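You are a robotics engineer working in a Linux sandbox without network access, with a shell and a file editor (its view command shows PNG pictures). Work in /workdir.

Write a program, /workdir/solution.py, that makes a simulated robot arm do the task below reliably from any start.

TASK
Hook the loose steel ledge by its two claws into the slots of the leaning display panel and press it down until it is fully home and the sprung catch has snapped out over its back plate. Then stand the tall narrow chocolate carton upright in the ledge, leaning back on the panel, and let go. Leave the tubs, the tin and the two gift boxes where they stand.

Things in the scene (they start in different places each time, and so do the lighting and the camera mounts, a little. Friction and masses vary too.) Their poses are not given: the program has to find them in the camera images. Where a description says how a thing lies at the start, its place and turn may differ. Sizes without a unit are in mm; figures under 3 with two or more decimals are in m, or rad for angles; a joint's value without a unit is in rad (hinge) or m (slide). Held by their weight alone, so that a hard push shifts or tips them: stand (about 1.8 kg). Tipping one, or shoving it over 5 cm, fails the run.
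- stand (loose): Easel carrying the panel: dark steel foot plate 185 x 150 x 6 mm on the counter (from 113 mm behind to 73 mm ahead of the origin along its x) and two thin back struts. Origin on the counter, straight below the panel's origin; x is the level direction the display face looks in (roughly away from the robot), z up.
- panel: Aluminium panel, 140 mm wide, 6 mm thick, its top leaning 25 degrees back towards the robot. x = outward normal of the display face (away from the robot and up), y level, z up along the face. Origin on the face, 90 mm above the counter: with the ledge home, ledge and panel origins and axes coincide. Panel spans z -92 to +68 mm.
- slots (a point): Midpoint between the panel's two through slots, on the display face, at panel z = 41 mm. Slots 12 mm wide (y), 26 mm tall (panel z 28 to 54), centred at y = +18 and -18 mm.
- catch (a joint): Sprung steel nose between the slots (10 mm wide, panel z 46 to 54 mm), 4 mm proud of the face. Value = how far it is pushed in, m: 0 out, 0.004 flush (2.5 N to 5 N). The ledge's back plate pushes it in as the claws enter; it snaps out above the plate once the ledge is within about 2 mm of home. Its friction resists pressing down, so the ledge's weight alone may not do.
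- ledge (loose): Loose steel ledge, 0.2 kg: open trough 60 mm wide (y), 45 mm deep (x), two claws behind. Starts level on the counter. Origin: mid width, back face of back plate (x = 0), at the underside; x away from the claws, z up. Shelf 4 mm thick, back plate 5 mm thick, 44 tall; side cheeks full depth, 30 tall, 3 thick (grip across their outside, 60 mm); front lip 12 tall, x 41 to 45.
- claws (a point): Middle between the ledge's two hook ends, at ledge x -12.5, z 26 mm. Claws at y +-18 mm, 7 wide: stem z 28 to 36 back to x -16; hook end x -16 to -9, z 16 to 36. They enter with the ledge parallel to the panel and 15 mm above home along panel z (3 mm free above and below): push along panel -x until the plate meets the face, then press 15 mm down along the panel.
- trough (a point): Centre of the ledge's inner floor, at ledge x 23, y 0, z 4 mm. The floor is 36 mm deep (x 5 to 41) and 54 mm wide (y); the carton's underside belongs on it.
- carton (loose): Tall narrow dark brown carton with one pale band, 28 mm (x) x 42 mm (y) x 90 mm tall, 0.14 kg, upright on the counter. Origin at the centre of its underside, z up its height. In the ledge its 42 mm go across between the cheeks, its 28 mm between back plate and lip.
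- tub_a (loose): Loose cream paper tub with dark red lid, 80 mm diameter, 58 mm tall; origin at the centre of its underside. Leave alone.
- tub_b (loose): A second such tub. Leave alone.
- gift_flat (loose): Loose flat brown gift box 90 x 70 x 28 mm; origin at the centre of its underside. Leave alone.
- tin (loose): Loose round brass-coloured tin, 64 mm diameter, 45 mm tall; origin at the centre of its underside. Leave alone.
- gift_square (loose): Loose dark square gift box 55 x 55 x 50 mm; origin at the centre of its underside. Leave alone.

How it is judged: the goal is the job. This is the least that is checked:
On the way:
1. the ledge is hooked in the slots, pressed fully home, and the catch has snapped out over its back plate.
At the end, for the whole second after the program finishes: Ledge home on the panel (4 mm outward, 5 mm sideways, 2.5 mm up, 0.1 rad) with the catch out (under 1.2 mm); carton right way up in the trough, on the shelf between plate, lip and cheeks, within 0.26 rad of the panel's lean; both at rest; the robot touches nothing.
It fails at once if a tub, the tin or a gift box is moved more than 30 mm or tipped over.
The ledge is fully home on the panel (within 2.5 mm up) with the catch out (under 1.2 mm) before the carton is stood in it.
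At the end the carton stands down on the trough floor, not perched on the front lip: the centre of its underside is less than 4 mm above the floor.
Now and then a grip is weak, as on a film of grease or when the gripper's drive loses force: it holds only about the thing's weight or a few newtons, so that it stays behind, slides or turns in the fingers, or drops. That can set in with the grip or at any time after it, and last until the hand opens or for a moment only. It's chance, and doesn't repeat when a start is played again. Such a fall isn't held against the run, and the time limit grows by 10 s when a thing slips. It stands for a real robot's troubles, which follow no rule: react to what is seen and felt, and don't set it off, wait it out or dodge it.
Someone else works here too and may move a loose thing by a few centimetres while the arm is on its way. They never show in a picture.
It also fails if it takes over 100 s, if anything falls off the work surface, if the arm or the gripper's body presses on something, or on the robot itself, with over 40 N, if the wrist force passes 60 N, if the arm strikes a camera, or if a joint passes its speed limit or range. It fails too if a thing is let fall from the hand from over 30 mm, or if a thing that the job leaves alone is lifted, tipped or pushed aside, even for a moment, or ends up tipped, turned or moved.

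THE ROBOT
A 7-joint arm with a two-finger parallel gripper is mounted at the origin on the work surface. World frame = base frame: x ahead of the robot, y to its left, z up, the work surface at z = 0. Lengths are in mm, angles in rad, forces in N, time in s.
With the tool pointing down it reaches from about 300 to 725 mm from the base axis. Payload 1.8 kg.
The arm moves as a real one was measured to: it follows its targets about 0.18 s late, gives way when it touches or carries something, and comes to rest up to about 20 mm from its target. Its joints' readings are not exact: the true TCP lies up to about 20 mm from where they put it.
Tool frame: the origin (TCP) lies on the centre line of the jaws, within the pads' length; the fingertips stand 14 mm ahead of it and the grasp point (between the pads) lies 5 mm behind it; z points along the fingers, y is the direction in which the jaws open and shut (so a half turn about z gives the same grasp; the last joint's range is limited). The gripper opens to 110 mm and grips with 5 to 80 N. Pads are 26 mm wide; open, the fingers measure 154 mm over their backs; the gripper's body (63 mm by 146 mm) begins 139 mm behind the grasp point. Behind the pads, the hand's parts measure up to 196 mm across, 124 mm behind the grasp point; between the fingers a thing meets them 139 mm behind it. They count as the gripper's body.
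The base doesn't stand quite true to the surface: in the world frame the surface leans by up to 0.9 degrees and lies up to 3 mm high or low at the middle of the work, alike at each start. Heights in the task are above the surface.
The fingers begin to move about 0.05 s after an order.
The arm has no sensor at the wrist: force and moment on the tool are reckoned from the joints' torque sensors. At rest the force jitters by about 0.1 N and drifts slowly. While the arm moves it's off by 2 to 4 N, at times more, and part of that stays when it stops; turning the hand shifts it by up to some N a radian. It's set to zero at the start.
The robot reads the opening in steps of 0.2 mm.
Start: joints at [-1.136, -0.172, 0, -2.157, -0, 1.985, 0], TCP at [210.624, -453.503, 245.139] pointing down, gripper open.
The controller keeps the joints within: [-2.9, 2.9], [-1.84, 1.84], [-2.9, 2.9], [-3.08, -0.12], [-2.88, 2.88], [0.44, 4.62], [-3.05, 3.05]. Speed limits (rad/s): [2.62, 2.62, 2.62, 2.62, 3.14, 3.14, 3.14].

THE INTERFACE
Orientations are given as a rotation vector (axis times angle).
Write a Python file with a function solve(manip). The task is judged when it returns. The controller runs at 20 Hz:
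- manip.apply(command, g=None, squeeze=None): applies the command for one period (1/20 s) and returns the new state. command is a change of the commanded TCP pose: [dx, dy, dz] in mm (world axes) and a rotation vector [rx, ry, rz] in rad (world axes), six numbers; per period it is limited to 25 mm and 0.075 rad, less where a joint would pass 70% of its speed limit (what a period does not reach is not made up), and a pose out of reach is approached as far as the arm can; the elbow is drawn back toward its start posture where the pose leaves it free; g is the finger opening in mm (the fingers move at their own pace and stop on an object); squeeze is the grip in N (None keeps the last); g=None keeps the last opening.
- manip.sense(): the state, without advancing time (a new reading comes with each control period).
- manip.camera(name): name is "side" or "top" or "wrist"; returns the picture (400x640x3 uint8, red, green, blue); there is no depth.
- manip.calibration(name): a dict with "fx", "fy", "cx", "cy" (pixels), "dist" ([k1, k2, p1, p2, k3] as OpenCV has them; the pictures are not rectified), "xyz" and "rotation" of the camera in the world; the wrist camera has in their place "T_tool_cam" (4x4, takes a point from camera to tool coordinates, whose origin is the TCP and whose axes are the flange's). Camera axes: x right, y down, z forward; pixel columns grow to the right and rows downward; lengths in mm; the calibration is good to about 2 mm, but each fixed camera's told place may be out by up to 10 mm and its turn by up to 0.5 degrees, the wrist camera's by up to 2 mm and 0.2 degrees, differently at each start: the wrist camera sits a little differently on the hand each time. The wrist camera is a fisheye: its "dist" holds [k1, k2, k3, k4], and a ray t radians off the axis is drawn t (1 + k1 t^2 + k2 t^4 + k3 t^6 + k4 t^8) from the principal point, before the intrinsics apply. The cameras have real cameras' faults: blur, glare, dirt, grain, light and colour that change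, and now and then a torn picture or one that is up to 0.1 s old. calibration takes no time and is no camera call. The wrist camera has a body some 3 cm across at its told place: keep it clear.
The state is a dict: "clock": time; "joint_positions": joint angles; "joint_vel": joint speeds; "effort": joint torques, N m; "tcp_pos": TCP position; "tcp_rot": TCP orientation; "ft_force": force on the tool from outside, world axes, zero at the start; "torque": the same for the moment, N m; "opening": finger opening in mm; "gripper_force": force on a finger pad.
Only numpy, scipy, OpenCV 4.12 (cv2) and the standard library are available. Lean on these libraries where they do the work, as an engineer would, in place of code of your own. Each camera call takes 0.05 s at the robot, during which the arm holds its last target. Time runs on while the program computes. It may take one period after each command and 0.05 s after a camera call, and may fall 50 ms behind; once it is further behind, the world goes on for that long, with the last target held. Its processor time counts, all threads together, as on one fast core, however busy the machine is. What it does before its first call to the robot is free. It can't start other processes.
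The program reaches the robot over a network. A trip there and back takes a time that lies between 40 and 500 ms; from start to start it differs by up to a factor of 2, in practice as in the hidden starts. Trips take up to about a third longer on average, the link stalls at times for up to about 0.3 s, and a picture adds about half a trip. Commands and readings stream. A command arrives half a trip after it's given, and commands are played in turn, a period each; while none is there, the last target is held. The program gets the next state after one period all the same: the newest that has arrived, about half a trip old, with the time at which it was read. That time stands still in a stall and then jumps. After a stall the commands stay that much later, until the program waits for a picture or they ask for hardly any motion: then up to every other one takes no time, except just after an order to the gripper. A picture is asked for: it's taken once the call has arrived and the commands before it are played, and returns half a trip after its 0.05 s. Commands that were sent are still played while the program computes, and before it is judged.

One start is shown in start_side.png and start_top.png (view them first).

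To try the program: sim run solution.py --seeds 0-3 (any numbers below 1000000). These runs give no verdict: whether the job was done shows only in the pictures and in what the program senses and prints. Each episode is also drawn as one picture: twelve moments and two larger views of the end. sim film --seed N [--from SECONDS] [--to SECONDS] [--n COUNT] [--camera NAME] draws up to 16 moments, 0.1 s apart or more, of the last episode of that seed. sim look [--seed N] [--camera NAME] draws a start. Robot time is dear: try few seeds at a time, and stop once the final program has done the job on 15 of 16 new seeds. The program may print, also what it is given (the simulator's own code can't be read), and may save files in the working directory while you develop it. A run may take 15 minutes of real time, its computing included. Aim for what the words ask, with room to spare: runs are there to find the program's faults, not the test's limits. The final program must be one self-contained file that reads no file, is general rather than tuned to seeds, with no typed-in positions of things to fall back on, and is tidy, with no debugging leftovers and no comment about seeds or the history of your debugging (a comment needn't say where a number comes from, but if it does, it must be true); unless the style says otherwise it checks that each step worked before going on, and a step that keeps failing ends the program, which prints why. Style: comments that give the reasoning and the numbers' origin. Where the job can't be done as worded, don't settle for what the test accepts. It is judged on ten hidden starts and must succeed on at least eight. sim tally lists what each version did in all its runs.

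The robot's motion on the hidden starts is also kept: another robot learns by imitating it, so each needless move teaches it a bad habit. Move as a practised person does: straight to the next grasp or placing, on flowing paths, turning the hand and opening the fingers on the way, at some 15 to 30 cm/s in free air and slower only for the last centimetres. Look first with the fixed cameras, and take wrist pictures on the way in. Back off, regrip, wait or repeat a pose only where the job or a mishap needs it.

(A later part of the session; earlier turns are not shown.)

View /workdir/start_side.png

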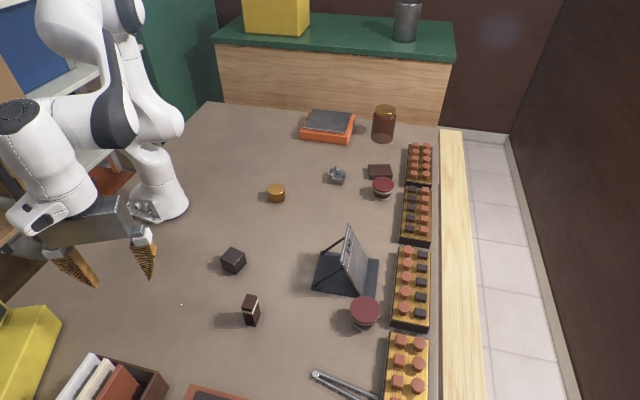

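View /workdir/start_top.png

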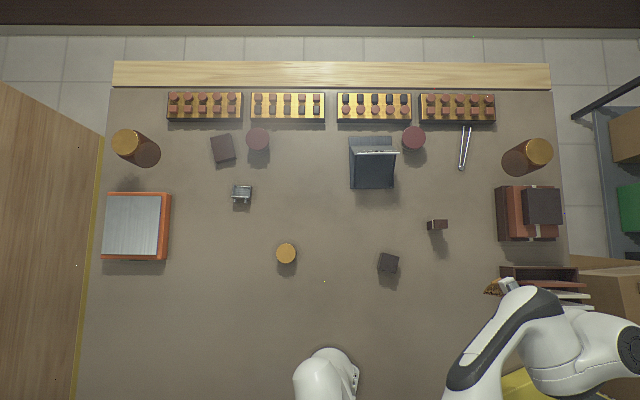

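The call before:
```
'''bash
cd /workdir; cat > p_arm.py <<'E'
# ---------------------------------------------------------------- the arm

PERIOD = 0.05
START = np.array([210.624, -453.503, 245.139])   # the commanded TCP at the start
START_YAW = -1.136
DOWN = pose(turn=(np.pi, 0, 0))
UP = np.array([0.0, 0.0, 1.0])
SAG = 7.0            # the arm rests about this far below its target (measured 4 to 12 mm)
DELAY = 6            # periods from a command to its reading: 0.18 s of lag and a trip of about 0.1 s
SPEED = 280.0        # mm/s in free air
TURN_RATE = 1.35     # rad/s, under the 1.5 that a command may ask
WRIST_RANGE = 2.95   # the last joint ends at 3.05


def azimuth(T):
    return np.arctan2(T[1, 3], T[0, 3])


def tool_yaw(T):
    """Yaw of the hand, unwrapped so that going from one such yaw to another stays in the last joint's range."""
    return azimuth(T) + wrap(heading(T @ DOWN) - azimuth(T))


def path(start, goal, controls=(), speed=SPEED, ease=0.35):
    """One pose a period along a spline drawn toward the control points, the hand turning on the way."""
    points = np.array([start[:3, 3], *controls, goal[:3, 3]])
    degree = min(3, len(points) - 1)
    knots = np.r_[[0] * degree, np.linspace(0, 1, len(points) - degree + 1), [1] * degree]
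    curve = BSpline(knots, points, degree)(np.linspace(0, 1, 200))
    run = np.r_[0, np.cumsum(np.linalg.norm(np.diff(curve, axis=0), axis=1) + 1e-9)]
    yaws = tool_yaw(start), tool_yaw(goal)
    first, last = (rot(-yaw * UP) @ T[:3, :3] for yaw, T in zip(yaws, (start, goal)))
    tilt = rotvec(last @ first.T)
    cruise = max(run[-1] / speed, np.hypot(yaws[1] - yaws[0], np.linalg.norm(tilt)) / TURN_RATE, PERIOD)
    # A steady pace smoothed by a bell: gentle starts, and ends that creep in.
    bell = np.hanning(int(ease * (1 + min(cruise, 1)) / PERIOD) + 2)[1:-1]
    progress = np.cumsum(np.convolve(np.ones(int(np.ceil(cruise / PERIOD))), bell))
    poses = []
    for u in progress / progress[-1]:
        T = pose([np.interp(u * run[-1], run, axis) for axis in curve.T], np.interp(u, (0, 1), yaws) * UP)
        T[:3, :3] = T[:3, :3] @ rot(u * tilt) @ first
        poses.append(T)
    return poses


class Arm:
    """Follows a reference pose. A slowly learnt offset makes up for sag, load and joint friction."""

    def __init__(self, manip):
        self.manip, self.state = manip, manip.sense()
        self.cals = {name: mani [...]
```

View /workdir/m0.png

```text
seed 0: ran (32.81 s, 1.41 s of it while the program computed)
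  peaks : {'wrist_N': 5.5, 'joint_speed': 0.41}
  printed:
      3.6 2 LEDGE [ 473.8 -247.7    9.2] [ -0.1   0.1 -48.5] q=0.71 80ms
      5.0 3 LEDGE [ 473.8 -243.     8.1] [ -1.8   0.1 -48.2] q=0.53 50ms
      9.0 4 LEDGE [578.3  44.6 172.2] [ 24.6  -0.  -15.2] q=0.76 31ms
      9.1 4 STAND [549.2  49.5  14.6] [  1.1   0.5 -16.7] q=0.76 54ms
     10.5 5 LEDGE [565.1  44.  129.2] [ 23.6   0.  -16. ] q=0.74 33ms
     10.6 5 STAND [548.8  52.8   9.6] [  1.8   0.6 -16.3] q=0.76 38ms
     14.1 6 LEDGE [540.6  53.5 114.1] [ 25.1  -0.1 -15.8] q=0.64 49ms
     15.6 7 LEDGE [543.9  52.2 101.5] [ 25.2   0.3 -15.9] q=0.65 55ms
     15.7 7 STAND [547.6  55.    9.1] [  1.7   0.8 -16.3] q=0.73 53ms
    ledge on panel [ 1.1 -2.4  2.3]
     18.3 8 CARTON [567.2 300.8   5.6] [  0.6   0.  -77.1] q=0.82 102ms
     19.8 9 CARTON [567.  302.8   5.3] [  0.7   1.5 -77.1] q=0.85 53ms
     24.8 10 CARTON [544.6  49.7 168.5] [ 24.   -1.  -17.3] q=0.83 30ms
     24.9 10 DISPLAY [550.1  54.7   8.3] [  1.3   0.5 -15.9] q=0.71 77ms
     28.3 11 CARTON [567.9  48.2 110.8] [ 25.7  -0.1 -15.9] q=0.76 41ms
    carton on panel [24.4 -0.4  1.9]
     31.4 12 CARTON [568.1  46.1 109.7] [ 27.5   0.4 -16. ] q=0.80 24ms
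seed 0 drawn, picture: /workdir/pics/film_31_0.png
1 run
 2.54  448.0 -275.6  144.6 |  373.4 -330.1  178.6 | r    0.1    0.9   -4.1 | off   -0.5   -0.7    4.1 | F   -3.0    0.3   -0.9 |  100.0    0.0 grasp/travel/follow
 2.67  465.7 -262.3  136.7 |  397.8 -309.4  167.1 | r    0.2    0.7   -3.6 | off   -0.5   -0.8    4.0 | F   -3.0    1.0   -0.7 |  100.0    0.0 grasp/travel/follow
 2.77  478.7 -252.6  130.5 |  416.7 -291.7  157.3 | r    0.3    0.5   -3.2 | off   -0.5   -0.8    4.0 | F   -3.8    1.1   -1.4 |  100.0    0.0 grasp/travel/follow
 2.87  485.9 -247.2  126.7 |  435.6 -274.2  148.4 | r    0.6    0.3   -2.4 | off   -0.4   -0.9    4.0 | F   -3.2   -1.0   -0.7 |  100.0    0.0 grasp/travel/follow
 2.95  488.5 -245.2  125.2 |  450.5 -261.6  141.7 | r    0.7    0.3   -1.5 | off   -0.3   -1.0    3.9 | F   -3.5    0.5    0.8 |  100.0    0.0 grasp/travel/follow
 3.07  488.9 -244.9  125.0 |  467.7 -248.0  133.5 | r    0.8    0.3   -0.3 | off   -0.1   -1.2    3.9 | F   -1.5    0.0   -0.8 |  100.0    0.0 grasp/travel/follow
 3.17  488.9 -244.9  125.0 |  477.5 -241.1  127.8 | r    0.9    0.4    0.4 | off    0.3   -1.6    3.8 | F   -1.3    1.4   -1.2 |  100.0    0.0 grasp/settle
 3.27  488.9 -244.9  125.0 |  482.7 -238.2  124.2 | r    1.1    0.5    0.8 | off    1.0   -2.3    3.9 | F   -3.5    0.7    0.7 |  100.0    0.0 grasp/settle
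 3.73  488.9 -245.2  124.3 |  485.7 -243.2  124.5 | r    1.0    0.3    0.6 | off    1.7   -2.9    4.2 | F   -3.7    0.9   -2.6 |  100.0    0.0 grasp/move/follow
 3.82  488.8 -246.9  120.2 |  485.8 -243.0  124.5 | r    1.0    0.3    0.9 | off    2.4   -3.3    4.3 | F   -3.1    0.3   -2.1 |  100.0    0.0 grasp/move/follow
 3.92  488.6 -250.5  111.2 |  485.9 -242.9  124.5 | r    0.9    0.3    1.7 | off    3.0   -3.7    4.5 | F   -3.8    0.7   -1.9 |  100.0    0.0 grasp/move/follow
 4.02  488.2 -255.5   98.9 |  485.8 -243.4  124.4 | r    0.9    0.3    2.6 | off    3.5   -4.1    4.7 | F   -4.2    2.5   -0.8 |  100.0    0.0 grasp/move/follow
 4.11  487.9 -260.0   87.8 |  485.7 -244.6  122.9 | r    0.8    0.3    3.3 | off    3.9   -4.3    4.8 | F   -2.8    1.4    0.4 |  100.0    0.0 grasp/move/follow
 4.22  487.7 -262.6   81.3 |  486.3 -248.5  117.5 | r    0.8    0.2    3.3 | off    4.1   -4.4    4.8 | F   -1.0    1.7    1.1 |  100.0    0.0 grasp/move/follow
 4.30  487.7 -263.5   79.3 |  486.7 -252.9  110.0 | r    0.7    0.1    2.8 | off    4.3   -4.3    4.8 | F   -1.7    1.1   -2.0 |  100.0    0.0 grasp/move/follow
 4.41  487.7 -263.5   79.1 |  486.5 -258.5   97.3 | r    0.8    0.2    1.9 | off    4.5   -4.1    4.6 | F   -3.5    1.7   -1.3 |  100.0    0.0 grasp/settle
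 4.52  487.7 -263.5   79.1 |  485.7 -262.3   85.2 | r    1.0    0.3    1.3 | off    4.8   -3.8    4.5 | F   -3.4   -0.1    0.2 |  100.0    0.0 grasp/settle
 4.62  487.7 -263.5   79.1 |  485.1 -263.7   77.8 | r    1.2    0.5    1.0 | off    5.3   -3.6    4.4 | F   -3.8    0.1   -0.3 |  100.0    0.0 grasp/settle
 5.03  487.7 -263.5   79.1 |  489.9 -263.1   78.2 | r    1.0    0.4    1.0 | off    5.9   -3.6    4.7 | F   -4.5    0.5   -1.6 |  100.0    0.0 grasp/move/follow
 5.12  487.7 -263.1   78.0 |  490.0 -263.2   78.3 | r    0.9    0.3    1.0 | off    5.3   -3.8    5.0 | F   -3.9    0.1   -1.3 |  100.0    0.0 grasp/move/follow
 5.19  487.8 -262.1   74.2 |  489.9 -263.3   78.3 | r    0.8    0.2    1.0 | off    4.8   -3.8    5.2 | F   -4.7   -0.8   -0.1 |   97.0    0.0 grasp/move/follow
 5.32  488.0 -260.9   67.2 |  489.7 -263.7   78.3 | r    0.6    0.1    0.9 | off    4.3   -3.8    5.2 | F   -3.3    0.3   -1.7 |   81.4    0.0 grasp/move/follow
 5.42  488.1 -260.1   58.2 |  489.5 -264.0   78.2 | r    0.4   -0.1    0.8 | off    3.9   -3.6    5.2 | F   -3.7    0.4   -0.7 |   80.1    0.0 grasp/move/follow
 5.53  488.1 -259.5   48.7 |  489.1 -263.6   77.0 | r    0.2   -0.1    0.8 | off    3.6   -3.4    5.2 | F   -2.6   -0.5   -0.7 |   79.9    0.0 grasp/move/follow
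 5.62  488.2 -259.2   39.6 |  488.9 -262.8   73.6 | r    0.1   -0.2    0.8 | off    3.4   -3.3    5.2 | F   -2.6    0.7   -1.0 |   79.9    0.0 grasp/move/follow
 5.72  488.2 -259.2   32.5 |  489.1 -261.9   66.8 | r    0.0   -0.2    0.8 | off    3.2   -3.1    5.3 | F   -0.5    0.0    2.6 |   79.9    0.0 grasp/move/follow
 5.81  488.2 -259.1   28.6 |  489.2 -261.2   59.0 | r    0.1   -0.1    0.8 | off    3.1   -2.9    5.3 | F   -3.3    2.5   -0.4 |   79.9    0.0 grasp/move/follow
 5.92  488.2 -259.1   27.5 |  488.7 -260.4   46.7 | r    0.4    0.1    0.8 | off    2.9   -2.8    5.2 | F   -2.2    0.4   -0.7 |   79.9    0.0 grasp/move/follow
 6.03  488.2 -259.1   27.4 |  487.8 -259.8   37.1 | r    0.6    0.4    0.7 | off    2.8   -2.6    5.2 | F   -3.8    1.7   -0.4 |   79.9    0.0 grasp/settle
 6.11  488.2 -259.1   27.4 |  487.1 -259.4   31.2 | r    0.7    0.6    0.7 | off    3.0   -2.5    5.2 | F   -2.9    1.4   -0.8 |   79.9    0.0 grasp/settle
 6.22  488.2 -259.1   27.4 |  486.4 -259.2   27.3 | r    0.8    0.7    0.7 | off    3.4   -2.4    5.2 | F   -0.8   -1.2   -0.4 |   79.9    0.0 grasp/settle
 6.32  488.2 -259.1   27.4 |  486.2 -259.2   26.8 | r    0.8    0.8    0.7 | off    3.8   -2.4    5.4 | F   -2.2    0.7   -0.0 |   79.9    0.0 grasp
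 6.42  488.2 -259.1   27.4 |  486.5 -259.3   26.8 | r    0.7    0.8    0.7 | off    3.8   -2.4    5.4 | F   -2.1    0.5    0.3 |   79.9    0.0 grasp
 6.51  488.2 -259.1   27.4 |  486.6 -259.3   26.8 | r    0.7    0.8    0.8 | off    3.8   -2.4    5.4 | F   -2.4    0.5    0.6 |   73.2    0.0 grasp
 6.62  -19.8 -319.2  -97.6 |  -21.1 -319.6  -97.6 | r    0.7    0.9    0.6 | off    6.2   -1.2    3.0 | F   -3.2    0.5    1.5 |   57.7   50.0 hook/travel/follow
 6.72  -19.1 -319.1  -96.0 |  -21.0 -319.6  -97.7 | r    0.6    1.0    0.5 | off    6.5   -1.1    3.0 | F   -3.5    1.3    2.5 |   57.7   50.0 hook/travel/follow
 6.83  -16.3 -318.9  -90.1 |  -21.0 -319.6  -97.7 | r    0.6    1.4   -0.1 | off    6.9   -0.9    3.0 | F   -4.1    1.4    4.1 |   57.7   50.0 hook/travel/follow
 6.92  -10.4 -317.6  -77.5 |  -20.9 -319.6  -97.7 | r    0.5    2.1   -1.3 | off    7.1   -0.8    2.9 | F   -4.6    1.7    5.4 |   57.7   50.0 hook/travel/follow
 7.01   -1.5 -312.9  -58.7 |  -20.7 -319.6  -97.6 | r    0.3    3.3   -3.1 | off    7.3   -0.7    2.8 | F   -5.3    0.6    1.3 |   57.7   50.0 hook/travel/follow
 7.12    9.1 -302.6  -37.1 |  -19.4 -319.3  -97.2 | r    0.1    4.7   -5.2 | off    7.3   -0.8    2.8 | F   -5.1    0.9   -1.0 |   57.7   50.0 hook/travel/follow
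 7.23   19.2 -286.6  -16.8 |  -12.0 -317.5  -92.3 | r   -0.1    5.5   -7.1 | off    7.3   -0.9    2.8 | F   -5.4    0.5   -4.8 |   57.7   50.0 hook/travel/follow
 7.33   28.1 -266.4    0.3 |    1.1 -314.6  -82.7 | r   -0.3    5.8   -8.2 | off    7.3   -1.0    2.9 | F   -6.0   -2.2   -4.4 |   57.7   50.0 hook/travel/follow
 7.42   35.5 -243.4   14.2 |   18.8 -307.6  -65.9 | r   -0.5    5.5   -8.6 | off    7.2   -1.1    3.0 | F   -5.1   -1.0   -4.8 |   57.7   50.0 hook/travel/follow
 7.53   41.8 -218.6   25.3 |   34.6 -293.4  -44.2 | r   -0.7    5.3   -8.8 | off    7.2   -1.0    3.1 | F   -2.8   -2.4   -2.1 |   57.7   50.0 hook/travel/follow
 7.61   47.0 -192.6   34.1 |   45.3 -276.1  -25.7 | r   -0.8    5.5   -9.0 | off    7.2   -1.0    3.2 | F   -5.3   -2.2   -0.7 |   57.7   50.0 hook/travel/follow
 7.72   51.3 -165.9   40.9 |   55.1 -248.6   -4.4 | r   -0.6    5.4   -8.2 | off    7.1   -1.0    3.3 | F   -3.6   -1.8   -2.0 |   57.7   50.0 hook/travel/follow
 7.83   54.9 -138.7   46.2 |   59.1 -219.5   12.3 | r   -0.5    5.8   -7.3 | off    7.1   -0.9    3.4 | F   -5.8   -1.1   -0.8 |   57.7   50.0 hook/travel/follow
 7.92   57.9 -111.2   50.0 |   59.2 -193.7   23.8 | r   -0.8    6.7   -7.0 | off    7.0   -0.9    3.4 | F   -5.7   -4.2   -3.8 |   57.7   50.0 hook/travel/follow
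 8.00   60.4  -83.6   52.8 |   59.3 -174.5   30.4 | r   -1.3    7.7   -7.4 | off    7.0   -0.8    3.5 | F   -5.8   -1.7   -0.1 |   57.7   50.0 hook/travel/follow
 8.12   62.3  -56.3   54.4 |   61.4 -143.6   37.5 | r   -1.6    7.7   -6.8 | off    6.9   -0.8    3.6 | F   -5.6   -3.8   -1.5 |   57.7   50.0 hook/travel/follow
 8.22   63.7  -32.2   55.1 |   63.7 -114.1   41.9 | r   -1.7    7.4   -6.2 | off    6.9   -0.8    3.6 | F   -6.4   -3.0   -0.1 |   57.7   50.0 hook/travel/follow
 8.32   64.5  -14.3   55.2 |   65.2  -88.8   44.5 | r   -1.8    6.9   -5.5 | off    6.9   -0.8    3.7 | F   -4.9   -2.8   -1.9 |   57.7   50.0 hook/travel/follow
 8.42   64.8   -4.3   55.1 |   66.2  -61.6   46.6 | r   -1.5    5.8   -4.2 | off    6.8   -0.7    3.8 | F   -6.4   -3.8   -1.1 |   57.7   50.0 hook/travel/follow
 8.53   65.0   -0.6   55.0 |   66.3  -34.9   48.7 | r   -0.9    4.3   -2.4 | off    6.7   -0.7    4.0 | F   -6.9   -2.5   -3.1 |   57.7   50.0 hook/travel/follow
 8.61   65.0    0.0   55.0 |   65.5  -18.5   50.4 | r   -0.5    3.3   -1.2 | off    6.6   -0.7    4.3 | F   -6.8   -2.2   -2.0 |   57.7   50.0 hook/travel/follow
 8.72   65.0    0.0   55.0 |   64.4   -4.1   52.1 | r   -0.1    2.3    0.0 | off    6.5   -0.7    4.7 | F   -6.1   -2.0   -1.8 |   57.7   50.0 hook/settle
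 9.18   57.7    5.7   48.2 |   58.5    3.3   47.1 | r   -0.2    1.8    0.7 | off    6.7   -0.6    5.0 | F   -6.6   -2.3   -1.6 |   57.7   50.0 hook/move/follow
 9.28   56.6    5.5   47.0 |   58.5    3.3   47.1 | r   -0.2    1.8    0.7 | off    6.6   -0.1    5.4 | F   -6.4   -2.7   -0.7 |   57.7   50.0 hook/move/follow
 9.38   53.2    4.8   42.8 |   58.5    3.5   47.1 | r   -0.1    1.6    0.8 | off    6.3    0.5    5.6 | F   -5.9   -2.0   -2.0 |   57.7   50.0 hook/move/follow
 9.45   47.3    3.6   35.7 |   58.4    3.6   47.2 | r   -0.1    1.4    1.1 | off    6.0    0.9    5.8 | F   -6.9   -2.7   -2.0 |   57.7   50.0 hook/move/follow
 9.57   40.5    2.2   27.6 |   57.7    3.6   46.8 | r   -0.0    1.1    1.3 | off    5.8    1.2    5.9 | F   -6.7   -2.8   -0.8 |   57.7   50.0 hook/move/follow
 9.66   34.6    1.0   20.5 |   55.8    3.3   45.1 | r   -0.0    0.8    1.4 | off    5.7    1.5    6.0 | F   -5.4   -4.4   -0.9 |   57.7   50.0 hook/move/follow
 9.78   31.1    0.2   16.4 |   50.9    2.6   40.1 | r   -0.1    0.8    1.4 | off    5.6    1.7    6.0 | F   -4.9   -3.5   -1.1 |   57.7   50.0 hook/move/follow
 9.88   30.1    0.0   15.1 |   44.8    1.5   33.3 | r   -0.2    0.9    1.2 | off    5.6    1.9    5.9 | F   -4.8   -3.4   -0.6 |   57.7   50.0 hook/move/follow
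 9.97   30.0   -0.0   15.0 |   38.3    0.3   26.1 | r   -0.3    1.2    1.0 | off    5.6    2.2    5.8 | F   -6.3   -4.1   -1.3 |   57.7   50.0 hook/settle
10.07   30.0   -0.0   15.0 |   32.2   -0.7   19.2 | r   -0.3    1.6    0.9 | off    5.7    2.5    5.6 | F   -4.9   -2.2   -2.6 |   57.7   50.0 hook/settle
10.17   30.0   -0.0   15.0 |   28.8   -1.0   15.0 | r   -0.3    1.8    0.8 | off    5.9    2.8    5.4 | F   -5.3   -2.0   -3.3 |   57.7   50.0 hook/settle
10.28   30.0   -0.0   15.0 |   27.9   -0.9   13.5 | r   -0.3    1.9    0.8 | off    6.3    3.1    5.5 | F   -5.0   -4.2   -2.5 |   57.7   50.0 hook/settle
10.72   34.4   -2.7   18.6 |   33.2   -2.4   17.5 | r   -0.3    1.8    0.8 | off    6.9    3.2    5.7 | F   -5.3   -2.5   -1.2 |   57.7   50.0 hook/move/follow
10.82   31.6   -2.1   17.8 |   33.2   -2.4   17.5 | r   -0.3    2.0    0.7 | off    7.4    3.1    6.0 | F   -5.3   -2.6   -0.8 |   57.7   50.0 hook/move/follow
10.93   28.1   -1.4   16.9 |   33.3   -2.5   17.5 | r   -0.3    2.2    0.7 | off    7.5    3.1    6.3 | F   -6.0   -2.2   -1.3 |   57.7   50.0 hook/move/follow
11.03   24.5   -0.7   15.9 |   33.5   -2.4   17.6 | r   -0.4    2.3    0.6 | off    7.5    3.1    6.5 | F   -6.1   -2.4   -2.2 |   57.7   50.0 hook/move/follow
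11.13   21.7   -0.1   15.2 |   33.5   -1.6   17.4 | r   -0.4    2.2    0.6 | off    7.4    3.0    6.7 | F   -6.6   -3.8   -1.4 |   57.7   50.0 hook/move/follow
11.23   21.0   -0.0   15.0 |   31.8   -0.3   16.5 | r   -0.4    2.1    0.6 | off    7.3    2.8    6.9 | F   -6.5   -3.5   -1.9 |   57.7   50.0 hook/move/follow
11.34   21.0   -0.0   15.0 |   28.2    1.1   14.9 | r   -0.4    1.9    0.7 | off    7.1    2.3    7.2 | F   -7.6   -1.9   -1.6 |   57.7   50.0 hook/settle
11.43   21.0   -0.0   15.0 |   25.0    1.9   13.6 | r   -0.4    1.9    0.8 | off    6.9    1.8    7.7 | F   -5.5   -1.8   -3.1 |   57.7   50.0 hook/settle
11.53   21.0   -0.0   15.0 |   22.7    2.2   12.7 | r   -0.3    2.0    0.8 | off    6.7    1.2    8.2 | F   -5.3   -1.4   -0.9 |   57.7   50.0 hook/settle
11.62   21.0   -0.0   15.0 |   22.0    1.9   12.4 | r   -0.3    2.0    0.8 | off    6.5    0.6    8.8 | F   -5.6   -1.5   -1.1 |   57.7   50.0 hook/settle
11.72   21.0   -0.0   15.0 |   22.3    1.3   12.3 | r   -0.3    2.0    0.7 | off    6.3    0.2    9.4 | F   -4.3   -1.5   -2.2 |   57.7   50.0 hook/settle
11.82   21.0   -0.0   15.0 |   22.5    0.8   12.2 | r   -0.3    2.0    0.7 | off    6.0   -0.1   10.0 | F   -4.9   -1.5   -2.7 |   57.7   50.0 hook/settle
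11.92   21.0   -0.0   15.0 |   22.7    0.5   12.2 | r   -0.3    2.0    0.6 | off    5.7   -0.3   10.7 | F   -4.3   -1.0   -3.2 |   57.7   50.0 hook/settle
12.04   21.0   -0.0   15.0 |   22.7    0.3   12.3 | r   -0.3    2.0    0.6 | off    5.3   -0.3   11.3 | F   -4.9   -1.8   -3.7 |   57.7   50.0 hook/settle
12.13   21.0   -0.0   15.0 |   22.6    0.2   12.6 | r   -0.3    2.0    0.6 | off    5.0   -0.4   12.0 | F   -4.9   -1.5   -3.2 |   57.7   50.0 hook/settle
12.20   21.0   -0.0   15.0 |   22.5    0.2   12.9 | r   -0.3    2.0    0.6 | off    4.6   -0.4   12.6 | F   -5.5   -1.3   -3.4 |   57.7   50.0 hook/settle
12.33   21.0   -0.0   15.0 |   22.3    0.2   13.7 | r   -0.3    1.9    0.6 | off    4.3   -0.4   13.1 | F   -6.4   -0.7   -1.4 |   57.7   50.0 hook/settle
12.43   20.9   -0.0   15.0 |   22.1    0.3   14.4 | r   -0.3    1.9    0.6 | off    4.0   -0.4   13.4 | F   -6.5   -1.4   -2.7 |   57.7   50.0 hook/move/follow
< truncated lines 109-175 >
...9    1.2    1.3 | off    1.0    5.8    7.3 | F    1.2    1.8    0.8 |   62.0    0.0 grasp/move/follow
20.68  565.1  303.2   74.5 |  567.9  305.3  103.2 | r   -0.8    1.1    1.3 | off    0.8    5.6    7.3 | F    0.0   -0.1   -1.0 |   62.0    0.0 grasp/move/follow
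20.78  565.1  303.2   73.4 |  567.5  305.8   92.5 | r   -0.7    1.1    1.3 | off    0.4    5.2    7.3 | F   -1.0    0.8   -1.2 |   62.0    0.0 grasp/move/follow
20.87  565.1  303.2   73.3 |  567.0  305.8   84.9 | r   -0.7    1.0    1.3 | off    0.1    4.8    7.3 | F   -0.2   -0.1   -0.5 |   62.0    0.0 grasp/settle
20.98  565.1  303.2   73.3 |  566.4  305.4   77.7 | r   -0.7    1.0    1.3 | off   -0.3    4.3    7.2 | F   -0.6    0.1    0.7 |   62.0    0.0 grasp/settle
21.07  565.1  303.2   73.3 |  566.1  304.9   75.4 | r   -0.8    1.0    1.3 | off   -0.6    3.9    7.1 | F    0.2    0.2    0.0 |   62.0    0.0 grasp/settle
21.18  565.1  303.2   73.3 |  566.3  304.5   75.2 | r   -0.8    0.9    1.3 | off   -0.9    3.5    6.8 | F   -0.6    0.6    0.8 |   62.0    0.0 grasp
21.27  565.1  303.2   73.3 |  566.8  304.2   75.2 | r   -0.9    0.9    1.3 | off   -0.9    3.5    6.8 | F   -0.1    1.1    0.8 |   62.0    0.0 grasp
21.38  565.1  303.2   73.3 |  567.0  303.8   75.1 | r   -0.9    0.8    1.3 | off   -0.9    3.5    6.8 | F   -0.4    1.3    1.5 |   52.9    0.0 grasp
21.48  -58.0  242.8  -73.0 |  -55.7  243.9  -72.4 | r   -0.4    0.5    1.6 | off    1.3    3.2    6.9 | F   -1.3    2.5    1.0 |   40.4   30.0 place/travel/follow
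21.56  -57.3  242.8  -71.5 |  -55.8  243.9  -72.4 | r   -0.5    0.6    1.3 | off    0.8    2.8    6.7 | F   -0.9    2.5    0.6 |   40.4   30.0 place/travel/follow
21.68  -54.4  242.8  -65.9 |  -55.8  243.9  -72.4 | r   -0.6    0.7    0.1 | off    0.3    2.5    6.6 | F   -0.9    2.4    0.4 |   40.4   30.0 place/travel/follow
21.78  -48.3  242.4  -53.8 |  -55.8  243.9  -72.4 | r   -0.9    1.1   -2.2 | off   -0.0    2.2    6.7 | F   -0.7    2.9    0.3 |   40.4   30.0 place/travel/follow
21.85  -38.8  240.5  -35.5 |  -55.8  244.0  -72.3 | r   -1.3    1.7   -5.8 | off   -0.3    2.0    6.9 | F   -0.5    2.5   -0.5 |   40.4   30.0 place/travel/follow
21.99  -27.1  236.1  -13.5 |  -56.0  245.2  -71.3 | r   -1.7    2.6   -9.9 | off   -0.4    1.9    6.9 | F   -1.9    0.4   -3.1 |   40.4   30.0 place/travel/follow
22.07  -14.7  228.3    9.1 |  -54.9  247.0  -68.3 | r   -1.9    3.4  -13.6 | off   -0.4    1.8    6.9 | F   -0.3   -0.4   -4.4 |   40.4   30.0 place/travel/follow
22.15   -2.6  216.9   30.4 |  -51.5  247.2  -60.4 | r   -2.2    4.2  -16.0 | off   -0.5    1.8    6.9 | F   -2.3    1.1   -4.8 |   40.4   30.0 place/travel/follow
22.15    9.0  201.8   49.5 |  -51.5  247.2  -60.4 | r   -2.9    5.6  -20.5 | off   -0.5    1.7    6.9 | F   -2.3    1.1   -4.8 |   40.4   30.0 place/travel/follow
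22.37   19.6  183.0   65.8 |  -27.6  241.2  -15.7 | r   -2.7    5.1  -16.3 | off   -0.5    1.7    6.9 | F   -3.6    2.4   -3.8 |   40.4   30.0 place/travel/follow
22.47   28.9  161.2   78.6 |  -15.5  236.9    7.2 | r   -3.0    5.7  -18.2 | off   -0.5    1.7    6.9 | F   -4.0    0.4   -1.9 |   40.4   30.0 place/travel/follow
22.58   36.5  136.9   87.6 |   -5.4  231.8   23.9 | r   -3.5    6.6  -20.2 | off   -0.5    1.7    6.9 | F   -5.2   -0.1   -1.8 |   40.4   30.0 place/travel/follow
22.68   42.3  111.0   92.6 |    4.3  223.5   34.2 | r   -4.3    7.3  -20.8 | off   -0.6    1.7    6.9 | F   -4.2    1.3   -3.5 |   40.4   30.0 place/travel/follow
22.79   46.3   84.3   93.7 |   17.0  210.0   46.6 | r   -4.9    7.7  -20.5 | off   -0.6    1.7    7.0 | F   -4.1    4.1   -3.1 |   40.4   30.0 place/travel/follow
22.88   48.2   57.6   90.7 |   28.0  193.9   58.9 | r   -5.7    8.2  -20.6 | off   -0.7    1.8    7.1 | F   -3.3    2.4   -2.5 |   40.4   30.0 place/travel/follow
22.98   47.7   33.3   83.7 |   37.1  172.0   71.8 | r   -6.9    8.7  -20.4 | off   -0.7    1.8    7.2 | F   -4.1    1.6   -1.7 |   40.4   30.0 place/travel/follow
23.07   45.3   15.1   74.3 |   46.0  144.8   83.5 | r   -7.6    8.7  -19.3 | off   -0.7    1.8    7.3 | F   -3.6   -1.1   -1.4 |   40.4   30.0 place/travel/follow
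23.18   42.4    4.9   66.0 |   54.8  114.4   90.1 | r   -7.3    7.8  -16.8 | off   -0.8    1.8    7.4 | F   -6.1    1.1   -0.3 |   40.4   30.0 place/travel/follow
23.25   40.6    1.0   61.4 |   58.7   94.9   90.8 | r   -6.8    7.1  -14.9 | off   -0.8    1.8    7.5 | F   -5.0   -1.0   -1.8 |   40.4   30.0 place/travel/follow
23.38   40.0    0.1   60.1 |   61.7   58.5   85.7 | r   -5.2    5.0  -10.2 | off   -0.8    1.6    7.7 | F   -4.6   -1.0   -0.2 |   40.4   30.0 place/travel/follow
23.48   40.0   -0.0   60.0 |   58.8   30.1   76.5 | r   -3.7    3.5   -6.5 | off   -0.9    1.5    8.1 | F   -4.5   -1.5   -0.5 |   40.4   30.0 place/settle
23.58   40.0   -0.0   60.0 |   51.6   10.9   67.0 | r   -2.6    2.5   -4.0 | off   -1.3    1.4    8.6 | F   -4.1   -4.3   -2.2 |   40.4   30.0 place/settle
23.69   40.0   -0.0   60.0 |   41.7    0.3   59.3 | r   -1.8    2.1   -2.3 | off   -2.1    1.5    8.8 | F   -5.3   -5.3    0.2 |   40.4   30.0 place/settle
23.77   40.0   -0.0   60.0 |   36.0   -1.5   56.6 | r   -1.5    2.0   -1.6 | off   -2.0    1.6    9.1 | F   -6.6   -3.2   -2.8 |   40.4   30.0 place/settle
23.88   40.0   -0.0   60.0 |   32.2   -0.4   55.7 | r   -1.2    2.0   -1.1 | off   -1.2    2.0    9.6 | F   -5.7   -3.2   -2.0 |   40.4   30.0 place/settle
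23.98   40.0   -0.0   60.0 |   32.2    1.3   56.7 | r   -1.1    1.8   -0.8 | off   -0.0    1.8    9.9 | F   -6.3   -2.3   -3.7 |   40.4   30.0 place/settle
24.06   40.0   -0.0   60.0 |   32.6    2.0   57.3 | r   -1.1    1.7   -0.7 | off    1.2    1.4   10.2 | F   -6.0   -3.3   -5.1 |   40.4   30.0 place/settle
24.06   40.0   -0.0   60.0 |   32.6    2.0   57.3 | r   -1.1    1.7   -0.7 | off    1.8    1.2   10.3 | F   -6.0   -3.3   -5.1 |   40.4   30.0 place/settle
24.06   40.0   -0.0   60.0 |   32.6    2.0   57.3 | r   -1.1    1.7   -0.7 | off    1.8    1.2   10.3 | F   -6.0   -3.3   -5.1 |   40.4   30.0 place/settle
24.91   34.6   -2.4   64.9 |   29.6   -4.8   63.9 | r   -1.4    1.2   -0.3 | off    2.3    1.0   10.5 | F   -8.6   -1.1   -0.8 |   40.4   30.0 place/move/follow
25.02   34.1   -2.3   64.1 |   29.6   -4.7   63.9 | r   -1.4    1.3   -0.3 | off    3.2    1.5   10.8 | F   -7.8   -1.5   -1.5 |   40.4   30.0 place/move/follow
25.12   32.4   -1.9   61.2 |   29.5   -4.6   63.9 | r   -1.4    1.3   -0.3 | off    4.1    2.1   11.0 | F   -7.8   -1.5   -1.8 |   40.4   30.0 place/move/follow
25.22   29.8   -1.4   55.6 |   29.6   -4.6   64.0 | r   -1.5    1.3   -0.3 | off    4.7    2.7   10.9 | F   -8.4   -1.5   -1.9 |   40.4   30.0 place/move/follow
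25.31   27.2   -0.9   48.2 |   30.1   -4.4   64.2 | r   -1.5    1.3   -0.4 | off    5.3    3.2   10.7 | F   -7.8   -1.1   -1.7 |   40.4   30.0 place/move/follow
25.41   25.3   -0.5   40.3 |   31.2   -3.7   64.3 | r   -1.6    1.2   -0.4 | off    5.8    3.6   10.5 | F   -4.9   -1.8   -2.6 |   40.4   30.0 place/move/follow
25.52   24.0   -0.2   32.5 |   31.0   -2.4   62.4 | r   -1.4    1.0   -0.4 | off    6.0    3.8   10.4 | F   -6.5   -3.0    0.2 |   40.4   30.0 place/move/follow
25.62   23.3   -0.1   26.4 |   29.0   -1.0   57.6 | r   -1.2    0.9   -0.3 | off    6.2    3.9   10.4 | F   -5.0   -2.1   -0.1 |   40.4   30.0 place/move/follow
25.72   23.1   -0.0   23.0 |   26.1    0.2   50.2 | r   -1.0    1.0   -0.3 | off    6.3    3.8   10.3 | F   -6.0   -2.2    2.0 |   40.4   30.0 place/move/follow
25.78   23.0   -0.0   22.1 |   24.1    0.8   44.6 | r   -0.8    1.2   -0.3 | off    6.6    3.7   10.3 | F   -5.3   -2.3    0.1 |   40.4   30.0 place/move/follow
25.78   23.0    0.0   22.0 |   24.1    0.8   44.6 | r   -0.8    1.2   -0.3 | off    6.8    3.6   10.2 | F   -5.3   -2.3    0.1 |   40.4   30.0 place/settle
26.01   23.0    0.0   22.0 |   19.8    1.7   28.6 | r   -0.6    1.6   -0.3 | off    6.8    3.6   10.2 | F   -5.5   -1.1    0.4 |   40.4   30.0 place/settle
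26.12   23.0    0.0   22.0 |   18.6    1.6   25.0 | r   -0.6    1.8   -0.3 | off    7.6    3.2   10.1 | F   -5.2   -2.8   -2.0 |   40.4   30.0 place/settle
26.23   23.0    0.0   22.0 |   18.4    1.6   24.5 | r   -0.6    1.8   -0.3 | off    8.5    2.8    9.8 | F   -6.3   -3.7   -1.8 |   40.4   30.0 place/settle
26.28   23.0    0.0   22.0 |   18.7    1.7   24.5 | r   -0.6    1.8   -0.3 | off    9.3    2.4    9.3 | F   -6.9   -3.0   -2.7 |   40.4   30.0 place/settle
26.41   23.0    0.0   22.0 |   19.2    1.6   24.6 | r   -0.6    1.7   -0.2 | off   10.1    2.0    8.7 | F   -7.6   -4.0   -1.7 |   40.4   30.0 place/settle
26.52   23.0    0.0   22.0 |   19.7    1.2   24.6 | r   -0.7    1.6   -0.2 | off   10.8    1.7    8.1 | F   -6.8   -3.4   -1.2 |   40.4   30.0 place/settle
26.62   23.0    0.0   22.0 |   20.4    0.6   24.6 | r   -0.7    1.5   -0.3 | off   11.4    1.4    7.5 | F   -7.7   -4.0   -3.2 |   40.4   30.0 place/settle
26.72   23.0    0.0   22.0 |   21.2   -0.2   24.5 | r   -0.7    1.5   -0.4 | off   11.9    1.2    6.8 | F   -7.2   -2.7   -2.4 |   40.4   30.0 place/settle
26.81   23.0    0.0   21.5 |   21.9   -0.9   24.5 | r   -0.8    1.4   -0.5 | off   12.3    1.2    6.5 | F   -5.7   -2.7   -2.5 |   40.4   30.0 place/move/follow
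26.90   22.9    0.0   19.0 |   22.7   -1.6   24.4 | r   -0.8    1.3   -0.5 | off   12.5    1.5    6.5 | F   -6.9   -3.4   -2.0 |   40.4   30.0 place/move/follow
26.92   22.7    0.0   15.3 |   22.8   -1.7   24.4 | r   -0.8    1.3   -0.5 | off   12.6    2.0    6.5 | F   -7.1   -3.0   -2.5 |   40.4   30.0 place/move/follow
26.92   22.6    0.0   11.4 |   22.8   -1.7   24.4 | r   -0.8    1.3   -0.5 | off   12.6    2.0    6.5 | F   -7.1   -3.0   -2.5 |   40.4   30.0 place/move/follow
27.22   22.4    0.0    7.6 |   24.1   -3.0   22.8 | r   -0.8    1.2   -0.5 | off   12.5    2.2    6.5 | F   -6.8   -0.0   -2.2 |   40.4   30.0 place/move/follow
27.29   22.3    0.0    3.7 |   24.1   -3.0   22.1 | r   -0.8    1.2   -0.5 | off   12.2    2.8    6.5 | F   -5.7   -1.1   -3.7 |   40.4   30.0 place/move/follow
27.42   22.1    0.0   -0.0 |   24.0   -2.5   20.3 | r   -0.8    1.2   -0.5 | off   12.0    3.3    6.5 | F   -4.5   -1.2   -0.5 |   40.4   30.0 place/move/follow
27.52   22.0    0.0   -2.5 |   23.8   -1.9   17.7 | r   -0.7    1.2   -0.5 | off   11.8    3.7    6.5 | F   -5.6   -1.7   -0.2 |   40.4   30.0 place/move/follow
27.62   22.0    0.0   -3.0 |   23.1   -1.4   14.1 | r   -0.6    1.3   -0.5 | off   11.6    4.0    6.5 | F   -7.5   -1.6   -1.3 |   40.4   30.0 place/move/follow
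27.72   22.0    0.0   -3.0 |   22.0   -1.0   10.0 | r   -0.5    1.4   -0.5 | off   11.5    4.2    6.5 | F   -5.5   -2.4   -1.6 |   40.4   30.0 place
27.82   22.0    0.0   -3.0 |   21.0   -0.7    5.8 | r   -0.4    1.5   -0.3 | off   11.5    4.2    6.5 | F   -6.7   -2.2   -1.6 |   40.4   30.0 place
28.34   24.4   -0.4    1.9 |   24.4   -0.4    1.9 | r   -0.5    1.4    0.2 | off   11.5    4.2    6.5 | F   -6.6   -3.3    2.5 |   40.4   30.0 place
28.42   24.4   -0.4    1.9 |   24.4   -0.4    1.9 | r   -0.5    1.4    0.2 | off   11.5    4.2    6.5 | F   -6.6   -3.2    2.6 |   40.4   30.0 place
28.42   24.4   -0.4    1.9 |   24.4   -0.4    1.9 | r   -0.5    1.4    0.2 | off   11.5    4.2    6.5 | F   -6.6   -3.2    2.6 |   40.4   30.0 place
28.42   24.4   -0.4    1.9 |   24.4   -0.4    1.9 | r   -0.5    1.4    0.2 | off   11.5    4.2    6.5 | F   -6.6   -3.2    2.6 |   40.4   30.0 place
28.73   24.4   -0.4    2.1 |   26.8    1.2    3.0 | r   -0.3    1.1    0.3 | off   11.5    4.2    6.5 | F   -5.2   -0.8   -1.1 |   69.8    0.0 place/move/follow
28.83   25.2   -0.4    4.8 |   27.1    1.4    3.2 | r   -0.3    1.1    0.3 | off   11.0    3.7    6.2 | F   -6.7   -0.5   -0.7 |   70.0    0.0 place/move/follow
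28.93   27.7   -0.4   13.5 |   27.1    1.5    3.2 | r   -0.3    1.1    0.3 | off   10.4    3.3    6.2 | F   -6.4   -0.9   -0.5 |   70.0    0.0 place/move/follow
29.04   31.9   -0.4   28.3 |   27.1    1.6    3.2 | r   -0.3    1.1    0.3 | off   10.0    2.8    6.2 | F   -6.5   -1.5   -0.8 |   70.0    0.0 place/move/follow
29.14   36.8   -0.4   45.5 |   27.1    1.6    3.2 | r   -0.3    1.1    0.3 | off    9.8    2.5    6.3 | F   -6.1   -2.0   -0.6 |   70.0    0.0 place/move/follow
29.24   41.1   -0.4   60.3 |   27.1    1.5    3.2 | r   -0.4    1.1    0.3 | off    9.6    2.4    6.3 | F   -6.2   -2.1   -0.9 |   70.0    0.0 place/move/follow
29.33   43.6   -0.4   69.0 |   27.8    1.7    3.5 | r   -0.3    1.0    0.3 | off    9.5    2.2    6.3 | F   -5.9   -2.2   -0.6 |   70.0    0.0 place/move/follow
29.44   44.3   -0.4   71.7 |   31.4    3.3    6.2 | r   -0.1    0.8    0.0 | off    9.3    2.1    6.3 | F   -6.3   -2.7   -2.3 |   70.0    0.0 place/move/follow
29.53   44.4   -0.4   71.9 |   36.5    4.0   13.0 | r    0.1    0.6   -0.2 | off    9.1    1.9    6.3 | F   -8.8   -0.9   -2.8 |   70.0    0.0 place/settle
29.63   44.4   -0.4   71.9 |   42.9    3.2   26.1 | r    0.0    0.5   -0.3 | off    8.7    1.5    6.3 | F   -6.2   -3.0   -3.0 |   70.0    0.0 place/settle
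29.74   44.4   -0.4   71.9 |   50.5    3.3   44.6 | r   -0.1    0.2   -0.3 | off    8.0    1.3    6.4 | F   -4.2   -1.2   -1.5 |   70.0    0.0 place/settle
29.84   44.4   -0.4   71.9 |   56.2    3.6   60.1 | r   -0.1   -0.3   -0.3 | off    7.6    1.2    7.3 | F   -4.3   -3.5   -0.4 |   70.0    0.0 place/settle
29.94   44.4   -0.4   71.9 |   59.0    3.2   69.5 | r   -0.0   -0.7   -0.3 | off    7.0    1.1    7.9 | F   -5.0   -3.0   -1.2 |   70.0    0.0 place/settle
30.03   44.4   -0.4   71.9 |   60.2    2.6   72.9 | r   -0.0   -0.8   -0.4 | off    5.9    1.0    7.6 | F   -3.8   -2.9   -1.6 |   70.0    0.0 place/settle
30.13   44.4   -0.4   71.9 |   59.9    2.5   72.9 | r   -0.0   -0.8   -0.4 | off    4.8    1.1    7.2 | F   -4.5   -1.6   -1.3 |   70.0    0.0 place/settle
30.15   44.4   -0.4   71.9 |   59.8    2.4   72.9 | r   -0.0   -0.7   -0.4 | off    3.7    1.1    6.9 | F   -4.1   -1.7   -1.5 |   70.0    0.0 place/settle
30.32   44.4   -0.4   71.9 |   58.9    2.3   72.6 | r   -0.0   -0.6   -0.4 | off    3.7    1.1    6.9 | F   -4.1   -1.8   -1.3 |   70.0    0.0 place/settle
30.43   44.4   -0.4   71.9 |   58.5    2.3   72.5 | r   -0.0   -0.6   -0.4 | off    2.6    1.2    6.6 | F   -3.2   -1.8   -2.1 |   70.0    0.0 place/settle
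30.52   44.4   -0.4   71.9 |   57.9    2.3   72.3 | r   -0.0   -0.5   -0.4 | off    1.5    1.2    6.2 | F   -3.4   -2.7   -1.5 |   70.0    0.0 place/settle
30.63   44.4   -0.4   71.9 |   56.5    2.4   71.7 | r   -0.0   -0.4   -0.3 | off    0.4    1.2    5.9 | F   -4.5   -1.9   -0.7 |   70.0    0.0 place/settle
30.73   44.4   -0.4   71.9 |   55.0    2.8   71.1 | r   -0.1   -0.3   -0.3 | off   -0.7    1.0    5.5 | F   -4.7   -1.5    0.8 |   70.0    0.0 place/settle
30.84   44.4   -0.4   71.9 |   53.8    3.1   70.7 | r   -0.1   -0.2   -0.2 | off   -1.7    0.6    5.1 | F   -2.8   -1.8    0.8 |   70.0    0.0 place/settle
30.95   44.4   -0.4   71.9 |   52.6    3.5   70.3 | r   -0.1   -0.2   -0.2 | off   -2.6    0.1    4.9 | F   -4.7   -2.8    0.6 |   70.0    0.0 place/settle
```

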